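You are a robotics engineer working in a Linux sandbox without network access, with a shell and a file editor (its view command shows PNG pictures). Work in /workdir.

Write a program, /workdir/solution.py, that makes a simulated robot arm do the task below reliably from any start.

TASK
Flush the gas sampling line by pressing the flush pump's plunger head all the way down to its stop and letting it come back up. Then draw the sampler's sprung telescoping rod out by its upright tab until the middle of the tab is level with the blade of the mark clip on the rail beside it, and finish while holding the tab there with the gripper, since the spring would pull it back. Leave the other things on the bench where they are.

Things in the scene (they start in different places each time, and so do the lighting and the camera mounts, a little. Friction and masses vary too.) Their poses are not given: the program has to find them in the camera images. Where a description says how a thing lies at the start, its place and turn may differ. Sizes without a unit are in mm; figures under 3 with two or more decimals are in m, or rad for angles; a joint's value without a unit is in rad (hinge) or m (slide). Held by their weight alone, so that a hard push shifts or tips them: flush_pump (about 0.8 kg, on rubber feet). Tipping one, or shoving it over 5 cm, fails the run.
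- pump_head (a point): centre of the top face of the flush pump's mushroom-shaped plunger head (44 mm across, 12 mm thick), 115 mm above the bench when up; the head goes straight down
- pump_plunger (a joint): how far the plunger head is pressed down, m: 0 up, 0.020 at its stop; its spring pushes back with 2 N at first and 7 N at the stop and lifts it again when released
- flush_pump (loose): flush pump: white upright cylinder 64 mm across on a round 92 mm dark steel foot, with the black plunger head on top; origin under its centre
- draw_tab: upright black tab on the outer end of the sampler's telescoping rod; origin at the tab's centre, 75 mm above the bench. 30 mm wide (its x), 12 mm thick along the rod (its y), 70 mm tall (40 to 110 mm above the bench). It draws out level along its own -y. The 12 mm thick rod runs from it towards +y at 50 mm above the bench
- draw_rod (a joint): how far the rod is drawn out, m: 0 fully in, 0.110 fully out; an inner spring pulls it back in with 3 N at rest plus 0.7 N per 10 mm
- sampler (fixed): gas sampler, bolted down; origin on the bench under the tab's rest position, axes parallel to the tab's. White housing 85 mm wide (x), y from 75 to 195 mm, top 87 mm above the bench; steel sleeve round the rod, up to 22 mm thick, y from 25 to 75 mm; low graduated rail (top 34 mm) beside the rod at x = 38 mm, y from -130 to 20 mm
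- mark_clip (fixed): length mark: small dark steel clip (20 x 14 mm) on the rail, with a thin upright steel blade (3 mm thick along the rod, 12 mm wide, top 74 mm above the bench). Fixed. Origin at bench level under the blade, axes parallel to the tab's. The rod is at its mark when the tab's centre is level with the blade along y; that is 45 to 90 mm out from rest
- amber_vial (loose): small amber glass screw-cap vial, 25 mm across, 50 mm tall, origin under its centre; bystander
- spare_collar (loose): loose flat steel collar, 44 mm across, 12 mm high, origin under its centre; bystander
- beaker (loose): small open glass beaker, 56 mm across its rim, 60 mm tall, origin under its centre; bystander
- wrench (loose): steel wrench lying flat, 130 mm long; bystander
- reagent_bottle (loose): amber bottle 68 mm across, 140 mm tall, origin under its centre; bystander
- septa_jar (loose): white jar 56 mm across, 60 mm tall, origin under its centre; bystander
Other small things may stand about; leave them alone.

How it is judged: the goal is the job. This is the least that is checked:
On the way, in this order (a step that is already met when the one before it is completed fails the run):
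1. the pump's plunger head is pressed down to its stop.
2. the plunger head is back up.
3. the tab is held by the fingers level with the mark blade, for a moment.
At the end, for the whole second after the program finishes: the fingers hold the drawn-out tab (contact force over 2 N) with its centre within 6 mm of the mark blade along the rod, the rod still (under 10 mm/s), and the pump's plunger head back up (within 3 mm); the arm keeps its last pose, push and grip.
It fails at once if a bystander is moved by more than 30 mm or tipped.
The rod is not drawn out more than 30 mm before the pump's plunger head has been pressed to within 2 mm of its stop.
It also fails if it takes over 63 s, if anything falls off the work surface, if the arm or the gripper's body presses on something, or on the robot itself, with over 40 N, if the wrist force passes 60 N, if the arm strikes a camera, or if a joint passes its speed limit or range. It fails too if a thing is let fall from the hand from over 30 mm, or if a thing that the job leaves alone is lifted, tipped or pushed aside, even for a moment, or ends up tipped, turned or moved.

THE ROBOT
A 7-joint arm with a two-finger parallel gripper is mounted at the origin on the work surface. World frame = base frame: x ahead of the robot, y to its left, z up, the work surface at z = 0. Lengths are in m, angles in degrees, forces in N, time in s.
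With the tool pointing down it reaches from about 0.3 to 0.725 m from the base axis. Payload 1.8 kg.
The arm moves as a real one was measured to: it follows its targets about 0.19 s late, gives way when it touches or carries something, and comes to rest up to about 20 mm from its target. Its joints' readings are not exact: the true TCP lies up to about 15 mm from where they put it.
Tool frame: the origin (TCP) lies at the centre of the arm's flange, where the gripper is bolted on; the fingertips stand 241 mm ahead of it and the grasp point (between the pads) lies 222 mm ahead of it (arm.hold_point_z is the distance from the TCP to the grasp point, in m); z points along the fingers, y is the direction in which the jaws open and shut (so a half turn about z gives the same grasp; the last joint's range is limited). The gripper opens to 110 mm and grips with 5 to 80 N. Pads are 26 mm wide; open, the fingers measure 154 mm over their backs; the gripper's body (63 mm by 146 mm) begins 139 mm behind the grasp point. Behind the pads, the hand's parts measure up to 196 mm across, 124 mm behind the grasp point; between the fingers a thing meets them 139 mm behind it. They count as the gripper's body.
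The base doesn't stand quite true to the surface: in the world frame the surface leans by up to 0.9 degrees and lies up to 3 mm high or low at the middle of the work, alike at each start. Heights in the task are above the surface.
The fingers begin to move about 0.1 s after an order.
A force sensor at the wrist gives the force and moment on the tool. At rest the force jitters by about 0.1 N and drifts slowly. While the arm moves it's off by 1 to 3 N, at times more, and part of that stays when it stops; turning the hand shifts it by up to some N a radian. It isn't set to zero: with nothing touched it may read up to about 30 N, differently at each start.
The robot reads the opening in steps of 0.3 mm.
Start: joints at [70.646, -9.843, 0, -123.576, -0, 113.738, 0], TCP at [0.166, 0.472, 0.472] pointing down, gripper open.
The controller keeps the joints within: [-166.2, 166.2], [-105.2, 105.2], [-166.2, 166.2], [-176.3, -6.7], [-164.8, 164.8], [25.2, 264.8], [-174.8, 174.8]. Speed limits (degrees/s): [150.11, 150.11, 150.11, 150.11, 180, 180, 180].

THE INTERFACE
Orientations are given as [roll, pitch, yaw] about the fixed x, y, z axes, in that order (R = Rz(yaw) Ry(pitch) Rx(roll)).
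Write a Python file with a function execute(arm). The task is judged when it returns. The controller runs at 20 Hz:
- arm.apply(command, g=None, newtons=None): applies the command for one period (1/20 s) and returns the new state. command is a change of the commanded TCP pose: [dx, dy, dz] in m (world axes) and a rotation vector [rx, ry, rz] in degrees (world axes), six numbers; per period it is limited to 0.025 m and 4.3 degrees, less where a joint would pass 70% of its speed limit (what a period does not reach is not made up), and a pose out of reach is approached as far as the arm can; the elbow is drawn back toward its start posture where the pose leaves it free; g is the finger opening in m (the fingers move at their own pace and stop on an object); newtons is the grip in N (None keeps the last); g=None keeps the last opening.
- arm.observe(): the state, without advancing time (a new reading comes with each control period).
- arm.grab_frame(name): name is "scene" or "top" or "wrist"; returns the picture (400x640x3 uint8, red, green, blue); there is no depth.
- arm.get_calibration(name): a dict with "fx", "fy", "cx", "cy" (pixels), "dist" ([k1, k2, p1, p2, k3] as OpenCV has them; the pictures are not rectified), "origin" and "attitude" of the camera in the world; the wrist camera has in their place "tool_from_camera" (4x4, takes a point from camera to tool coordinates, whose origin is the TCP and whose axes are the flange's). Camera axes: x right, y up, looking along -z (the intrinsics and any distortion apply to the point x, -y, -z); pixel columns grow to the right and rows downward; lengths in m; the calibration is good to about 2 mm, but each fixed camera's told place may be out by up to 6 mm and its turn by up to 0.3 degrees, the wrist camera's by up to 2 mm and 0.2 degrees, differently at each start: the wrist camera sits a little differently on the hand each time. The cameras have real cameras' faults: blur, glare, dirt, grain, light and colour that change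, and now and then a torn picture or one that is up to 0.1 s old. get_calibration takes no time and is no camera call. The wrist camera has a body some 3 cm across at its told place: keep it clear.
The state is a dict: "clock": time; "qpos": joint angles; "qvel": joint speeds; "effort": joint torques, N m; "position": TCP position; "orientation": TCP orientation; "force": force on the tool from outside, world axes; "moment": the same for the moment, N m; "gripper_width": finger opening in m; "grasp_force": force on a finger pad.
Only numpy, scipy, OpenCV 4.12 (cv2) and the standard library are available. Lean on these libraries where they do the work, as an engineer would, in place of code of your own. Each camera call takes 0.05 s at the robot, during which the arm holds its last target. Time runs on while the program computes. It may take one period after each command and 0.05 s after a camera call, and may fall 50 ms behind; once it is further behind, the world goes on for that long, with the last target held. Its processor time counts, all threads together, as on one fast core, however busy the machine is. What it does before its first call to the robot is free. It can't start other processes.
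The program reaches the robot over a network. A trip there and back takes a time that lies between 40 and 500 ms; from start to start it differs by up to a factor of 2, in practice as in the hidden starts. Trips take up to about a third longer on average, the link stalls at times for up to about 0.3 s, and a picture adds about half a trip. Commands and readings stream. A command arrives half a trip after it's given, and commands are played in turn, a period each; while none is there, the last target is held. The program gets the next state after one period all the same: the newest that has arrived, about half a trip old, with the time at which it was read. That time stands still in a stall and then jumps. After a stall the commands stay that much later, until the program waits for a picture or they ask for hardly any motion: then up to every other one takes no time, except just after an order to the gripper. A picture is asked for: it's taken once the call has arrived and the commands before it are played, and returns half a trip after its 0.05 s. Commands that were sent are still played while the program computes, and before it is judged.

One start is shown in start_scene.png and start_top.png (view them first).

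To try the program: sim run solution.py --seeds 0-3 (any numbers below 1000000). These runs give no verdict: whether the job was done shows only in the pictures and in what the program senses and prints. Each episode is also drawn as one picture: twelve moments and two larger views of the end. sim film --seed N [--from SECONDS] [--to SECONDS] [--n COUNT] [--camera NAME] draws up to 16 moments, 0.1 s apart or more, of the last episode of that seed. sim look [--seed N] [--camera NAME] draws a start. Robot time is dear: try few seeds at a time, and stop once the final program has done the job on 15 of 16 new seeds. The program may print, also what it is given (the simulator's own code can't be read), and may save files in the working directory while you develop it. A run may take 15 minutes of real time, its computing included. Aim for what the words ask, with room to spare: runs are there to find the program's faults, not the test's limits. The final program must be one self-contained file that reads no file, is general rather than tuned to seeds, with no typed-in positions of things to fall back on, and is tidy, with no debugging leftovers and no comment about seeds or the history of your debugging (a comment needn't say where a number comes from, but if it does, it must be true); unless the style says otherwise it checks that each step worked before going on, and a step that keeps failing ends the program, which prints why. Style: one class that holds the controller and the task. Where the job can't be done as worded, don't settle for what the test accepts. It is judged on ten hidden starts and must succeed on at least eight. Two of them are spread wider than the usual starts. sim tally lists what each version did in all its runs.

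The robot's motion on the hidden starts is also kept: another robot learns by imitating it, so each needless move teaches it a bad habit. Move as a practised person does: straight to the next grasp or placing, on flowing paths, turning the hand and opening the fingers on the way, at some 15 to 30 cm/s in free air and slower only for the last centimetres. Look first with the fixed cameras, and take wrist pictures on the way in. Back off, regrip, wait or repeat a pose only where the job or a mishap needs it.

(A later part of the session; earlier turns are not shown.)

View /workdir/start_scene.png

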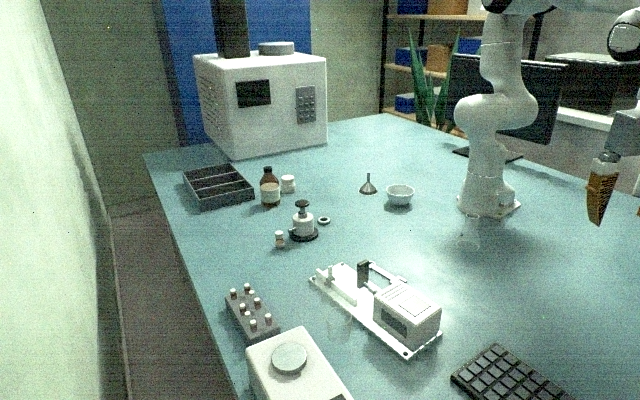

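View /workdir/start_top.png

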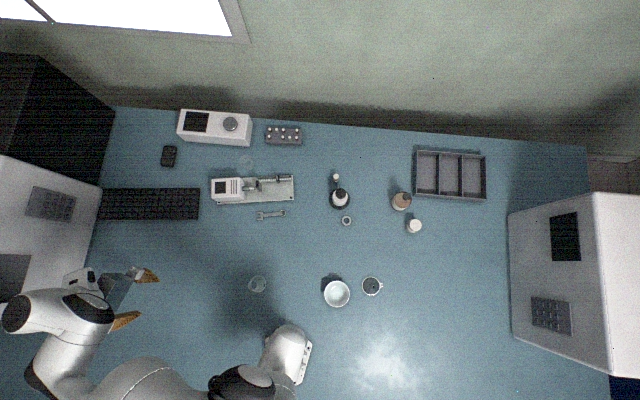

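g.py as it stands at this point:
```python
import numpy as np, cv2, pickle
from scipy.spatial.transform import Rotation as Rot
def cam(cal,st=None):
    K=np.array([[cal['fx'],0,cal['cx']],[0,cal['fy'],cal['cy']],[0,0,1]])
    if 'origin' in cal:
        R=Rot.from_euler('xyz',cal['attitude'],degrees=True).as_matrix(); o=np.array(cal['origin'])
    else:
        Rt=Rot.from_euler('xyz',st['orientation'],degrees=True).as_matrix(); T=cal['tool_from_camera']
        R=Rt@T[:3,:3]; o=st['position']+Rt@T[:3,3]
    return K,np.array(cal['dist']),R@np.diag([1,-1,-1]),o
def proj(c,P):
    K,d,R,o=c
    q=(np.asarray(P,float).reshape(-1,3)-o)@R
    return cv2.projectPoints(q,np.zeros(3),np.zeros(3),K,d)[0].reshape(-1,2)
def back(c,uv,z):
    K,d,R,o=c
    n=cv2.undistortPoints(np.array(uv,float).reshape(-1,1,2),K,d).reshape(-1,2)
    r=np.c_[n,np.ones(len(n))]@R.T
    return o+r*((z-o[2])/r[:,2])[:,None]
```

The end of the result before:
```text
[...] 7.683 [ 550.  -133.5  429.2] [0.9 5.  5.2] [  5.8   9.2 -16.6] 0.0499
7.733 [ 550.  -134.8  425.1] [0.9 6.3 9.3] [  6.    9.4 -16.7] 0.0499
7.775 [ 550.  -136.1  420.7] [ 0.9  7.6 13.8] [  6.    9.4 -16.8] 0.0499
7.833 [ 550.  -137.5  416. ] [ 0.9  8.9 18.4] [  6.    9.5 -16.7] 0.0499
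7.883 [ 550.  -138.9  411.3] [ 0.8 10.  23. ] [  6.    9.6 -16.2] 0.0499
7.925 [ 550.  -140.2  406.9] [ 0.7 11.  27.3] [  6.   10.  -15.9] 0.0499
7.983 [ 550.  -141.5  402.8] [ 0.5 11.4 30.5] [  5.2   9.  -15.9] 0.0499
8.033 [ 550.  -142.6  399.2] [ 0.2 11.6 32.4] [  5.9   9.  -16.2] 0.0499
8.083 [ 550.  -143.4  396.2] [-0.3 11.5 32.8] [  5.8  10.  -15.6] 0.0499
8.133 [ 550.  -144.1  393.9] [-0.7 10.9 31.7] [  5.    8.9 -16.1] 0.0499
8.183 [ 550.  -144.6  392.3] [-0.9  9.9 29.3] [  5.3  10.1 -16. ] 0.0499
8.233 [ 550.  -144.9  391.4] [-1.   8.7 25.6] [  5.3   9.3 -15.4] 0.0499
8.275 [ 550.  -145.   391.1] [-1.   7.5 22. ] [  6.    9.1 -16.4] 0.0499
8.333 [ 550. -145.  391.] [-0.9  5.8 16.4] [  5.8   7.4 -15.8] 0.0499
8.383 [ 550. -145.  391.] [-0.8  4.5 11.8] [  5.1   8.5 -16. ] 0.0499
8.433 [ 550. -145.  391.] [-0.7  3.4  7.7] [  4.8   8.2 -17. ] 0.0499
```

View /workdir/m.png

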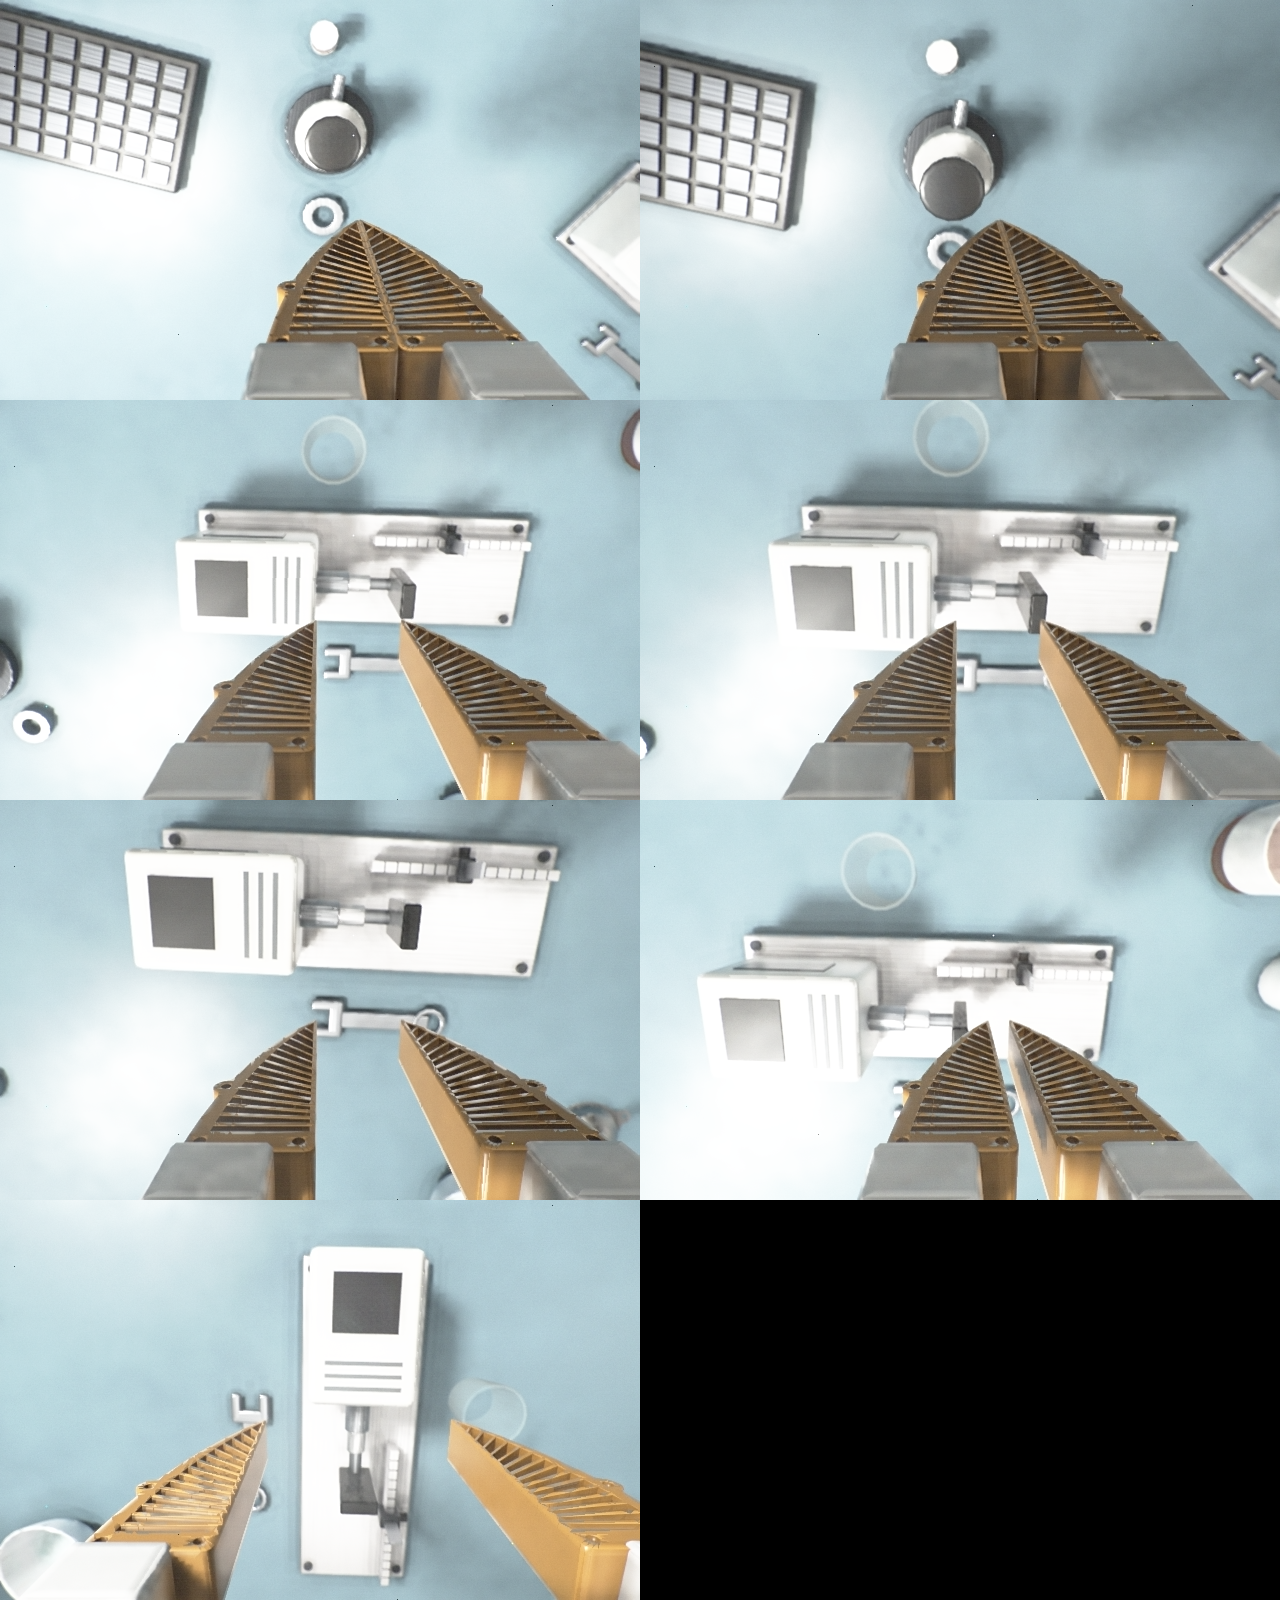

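```bash
cd /workdir; python3 -c "
from g import *
cal,log,pics=pickle.load(open('d/survey.pkl','rb'))
z=lambda i,x,y,w,h,f:cv2.resize(pics[i][1][y:y+h,x:x+w,::-1],None,fx=f,fy=f,interpolation=cv2.INTER_CUBIC)
cv2.imwrite('m.png',np.vstack([z(4,110,10,460,180,4),z(3,110,90,460,180,4)]))
cv2.imwrite('m2.png',np.vstack([np.hstack([z(3,370,100,130,140,6),z(5,300,120,130,140,6)]),np.hstack([z(6,310,230,130,140,6),z(1,245,90,130,140,6)])]))
"
```

View /workdir/m.png

View /workdir/m2.png

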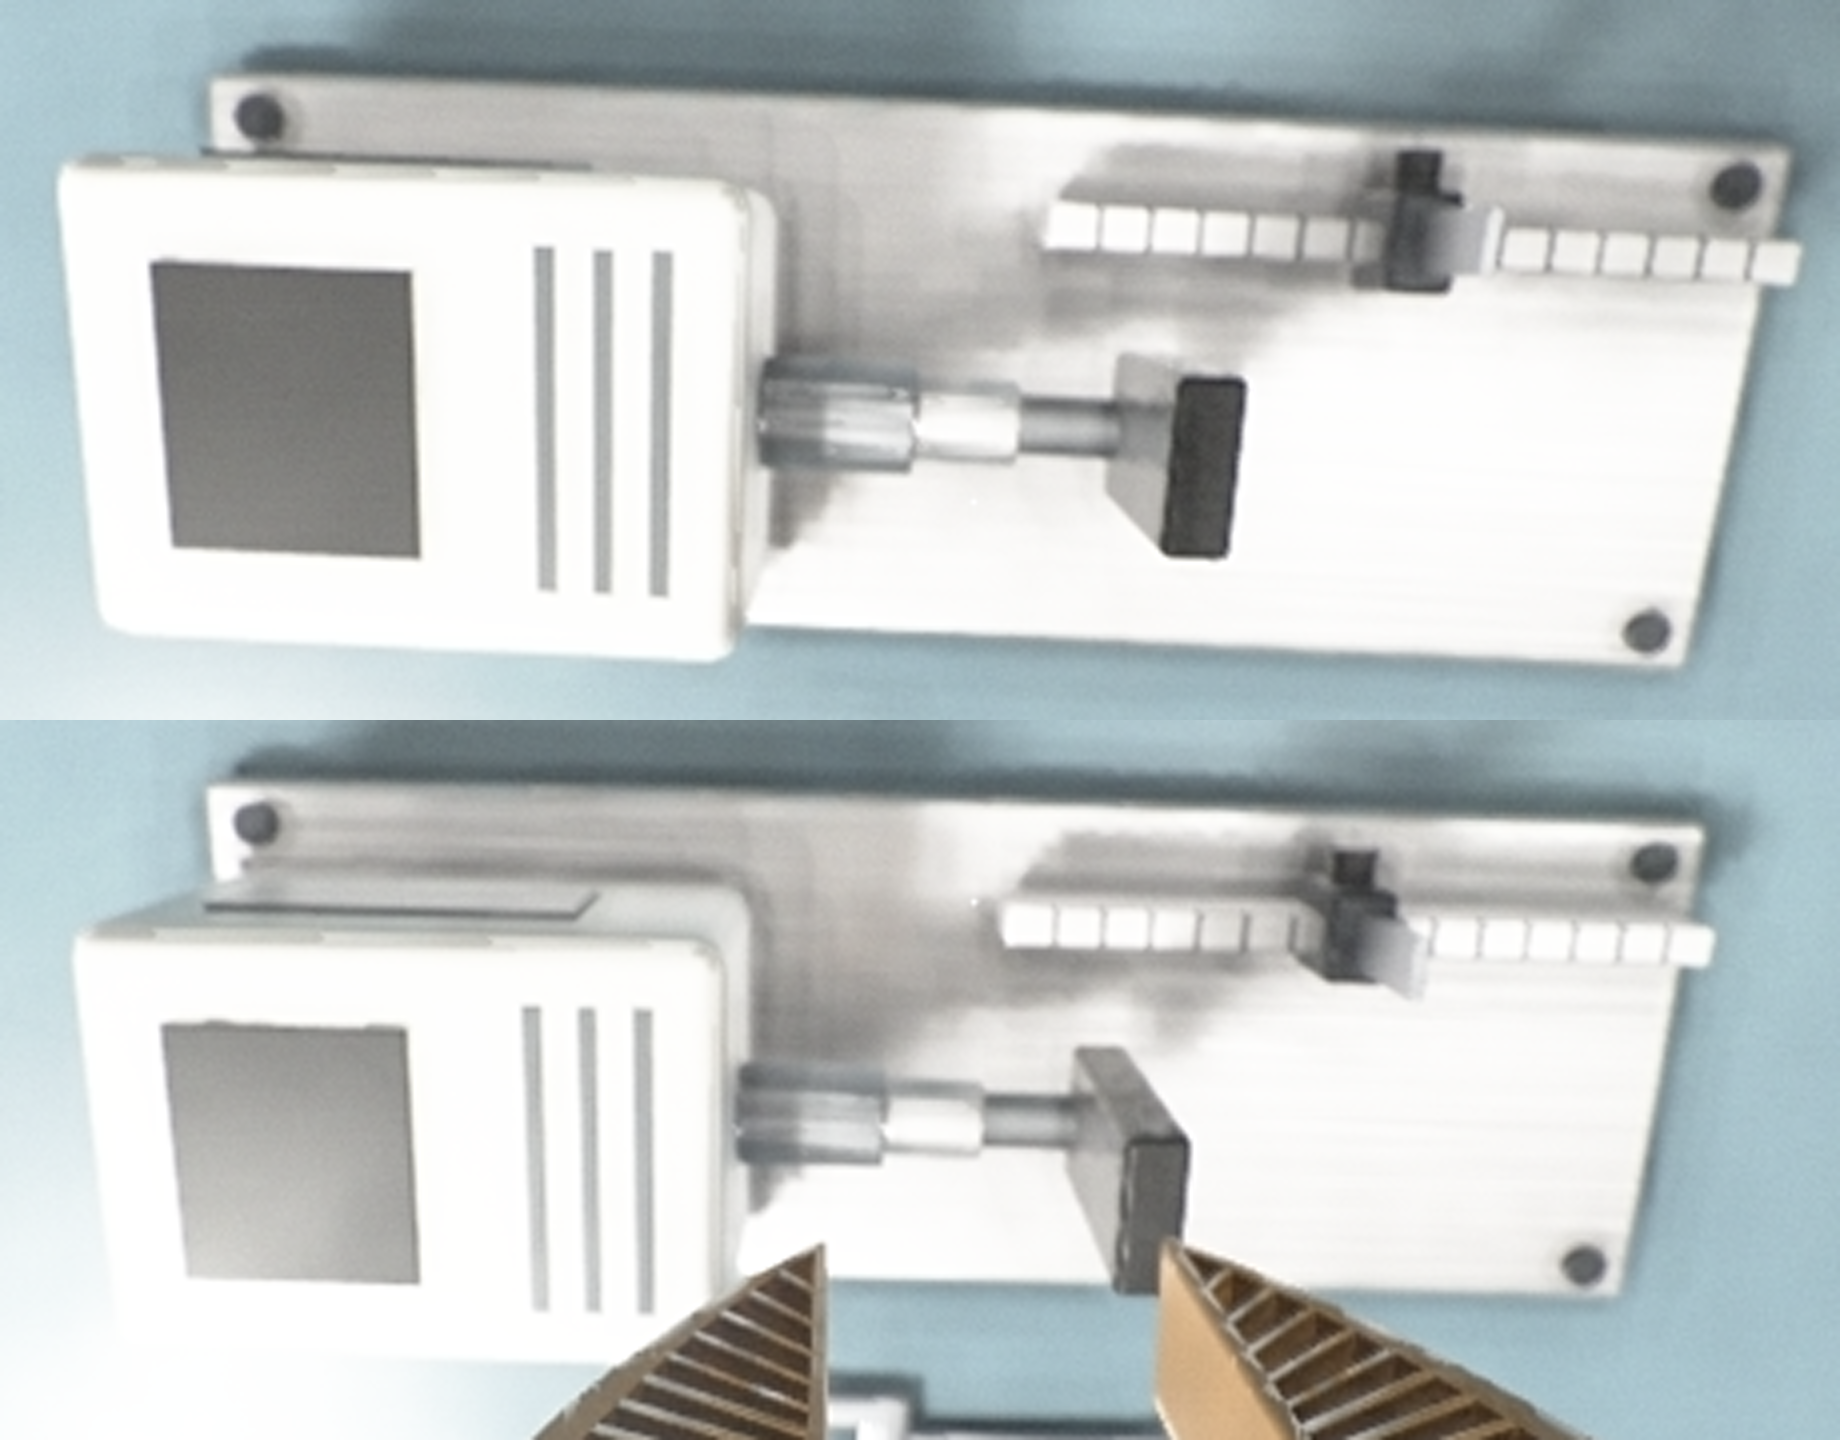

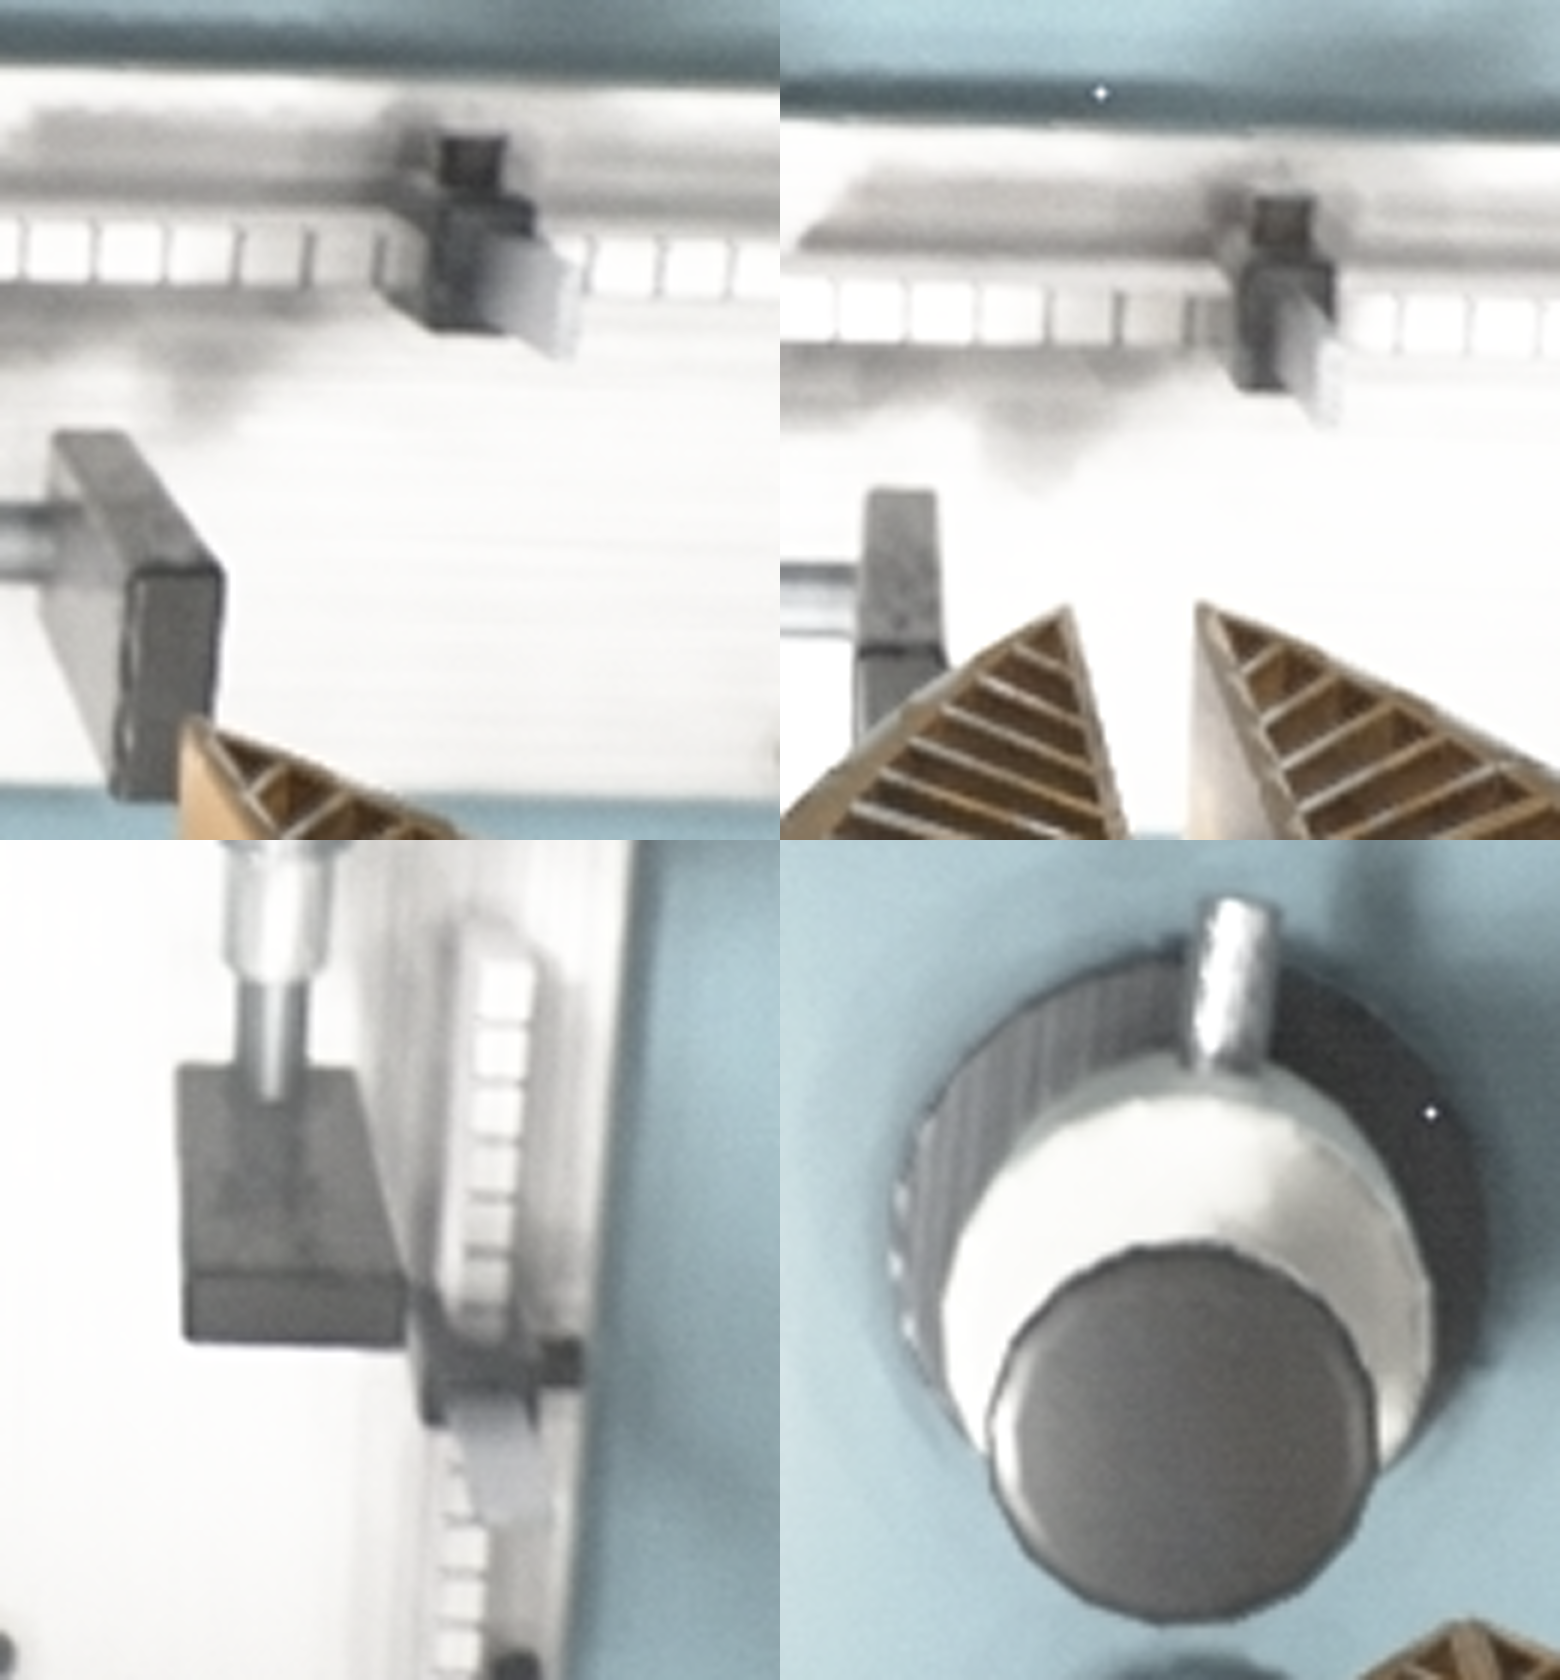

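```bash
cd /workdir; python3 -c "
from g import *
cal,log,pics=pickle.load(open('d/survey.pkl','rb'))
z=lambda i,x,y,w,h,f:cv2.resize(pics[i][1][y:y+h,x:x+w,::-1],None,fx=f,fy=f,interpolation=cv2.INTER_CUBIC)
cv2.imwrite('m.png',z(6,280,30,180,370,4))
"
cat > ba.py <<'E'
from g import *
from scipy.optimize import least_squares
cal,log,pics=pickle.load(open('d/survey.pkl','rb'))
A=dict(d1=(151,261),d2=(413,271),d3=(421,559),d4=(173,547),b1=(259,117),b2=(1736,186),b3=(1646,631),p1=(211,76),p2=(1789,148),p3=(1682,665),t1=(1180,376),t2=(1247,378),t3=(1230,559),t4=(1163,556),v1=(544,246),v2=(548,591),v3=(603,250),v4=(604,593),v5=(662,252),v6=(659,597),r1=(1050,203),r2=(1044,248),r3=(1803,243),r4=(1795,285),c2=(1462,195),c4=(1385,290),s1=(1398,151),s2=(1442,152),bl=(1492,275))
B=dict(d1=(162,1024),d2=(406,1029),d3=(420,1283),d4=(187,1277),b1=(257,823),b2=(1654,862),b3=(1583,1265),p1=(208,786),p2=(1703,827),p3=(1619,1294),t1=(1127,1137),t2=(1190,1138),t4=(1115,1294),v1=(531,1007),v2=(541,1311),v3=(587,1009),v4=(593,1312),v5=(643,1010),v6=(646,1314),r1=(1004,903),r2=(1002,945),r3=(1714,926),r4=(1708,966),c2=(1398,891),c4=(1325,981),s1=(1335,851),s2=(1377,852),bl=(1420,1000))
obs=[(4,{k:(np.array(v)+.5)/4-.5+[110,10] for k,v in A.items()}),(3,{k:(np.array(v)+.5)/4-.5+[110,90-180] for k,v in B.items()})]
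known=dict(t1=(15,6,110),t2=(15,-6,110),t3=(-15,-6,110),t4=(-15,6,110))
part=dict(r1=(None,20,34),r2=(None,20,34),r3=(None,-130,34),r4=(None,-130,34),bl=(32,None,74),**{k:(None,None,87) for k in A if k[0] in 'dv'})
ks=list(A)
def res(x):
    P=x[12:].reshape(-1,3);r=[]
    for j,(i,o) in enumerate(obs):
        c=cam(cal['wrist'],pics[i][2]);q=x[j*6:j*6+6]
        W=Rot.from_rotvec(q[3:]).apply(P/1e3)+q[:3]
        uv=proj(c,W)
        r+=[uv[ks.index(k)]-v for k,v in o.items()]
    for k,v in {**known,**part}.items():
        r.append([(P[ks.index(k)][a]-v[a]) for a in range(3) if v[a] is not None])
    r.append((x[:3]-x[6:9])*500);r.append((x[3:6]-x[9:12])*300)
    r.append([P[ks.index('r1'),0]+P[ks.index('r2'),0]-76,P[ks.index('r3'),0]+P[ks.index('r4'),0]-76])
    return np.concatenate(r)
q=[.55,-.16,0,0,0,-.3]
s=least_squares(res,np.r_[q,q,np.tile([0,0,50.],len(ks))],x_scale='jac')
print(s.cost,s.x[:12].reshape(2,6).round(4))
for k,p in zip(ks,s.x[12:].reshape(-1,3)):print(k,p.round(1))
E
python3 ba.py
```

View /workdir/m.png

```text
2.9765407761359626 [[ 0.5433 -0.1745  0.0048 -0.0126 -0.0214 -0.3377]
 [ 0.5435 -0.1748  0.0042 -0.0131 -0.0213 -0.3368]]
d1 [ 24.4 177.   87. ]
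d2 [ 24.5 132.2  87. ]
d3 [-24.9 132.3  87. ]
d4 [-24.9 177.1  87. ]
b1 [ 53.5 184.2  14.4]
b2 [  53.3 -124.9   14.6]
b3 [ -42.1 -124.3   14.9]
p1 [ 61.2 194.5  13.4]
p2 [  61.2 -134.6   14.2]
p3 [ -50.  -135.    13.2]
t1 [ 14.4   5.6 110.1]
t2 [ 14.5  -5.3 109.9]
t3 [-14.5  -5.8 109.9]
t4 [-14.4   5.4 109.9]
v1 [ 29.3 109.6  87.1]
v2 [-29.8 109.5  87. ]
v3 [29.1 99.6 87.1]
v4 [-29.7  99.5  87. ]
v5 [29.2 89.6 87.1]
v6 [-29.9  89.6  87. ]
r1 [42.3 20.1 33.9]
r2 [33.6 20.3 33.9]
r3 [  42.1 -130.1   34. ]
r4 [  33.8 -130.3   34.2]
c2 [ 47.6 -61.5  34.1]
c4 [ 28.8 -47.3  38.3]
s1 [ 55.3 -48.1  32.5]
s2 [ 55.4 -56.5  33.4]
bl [ 32.2 -54.5  74. ]
```

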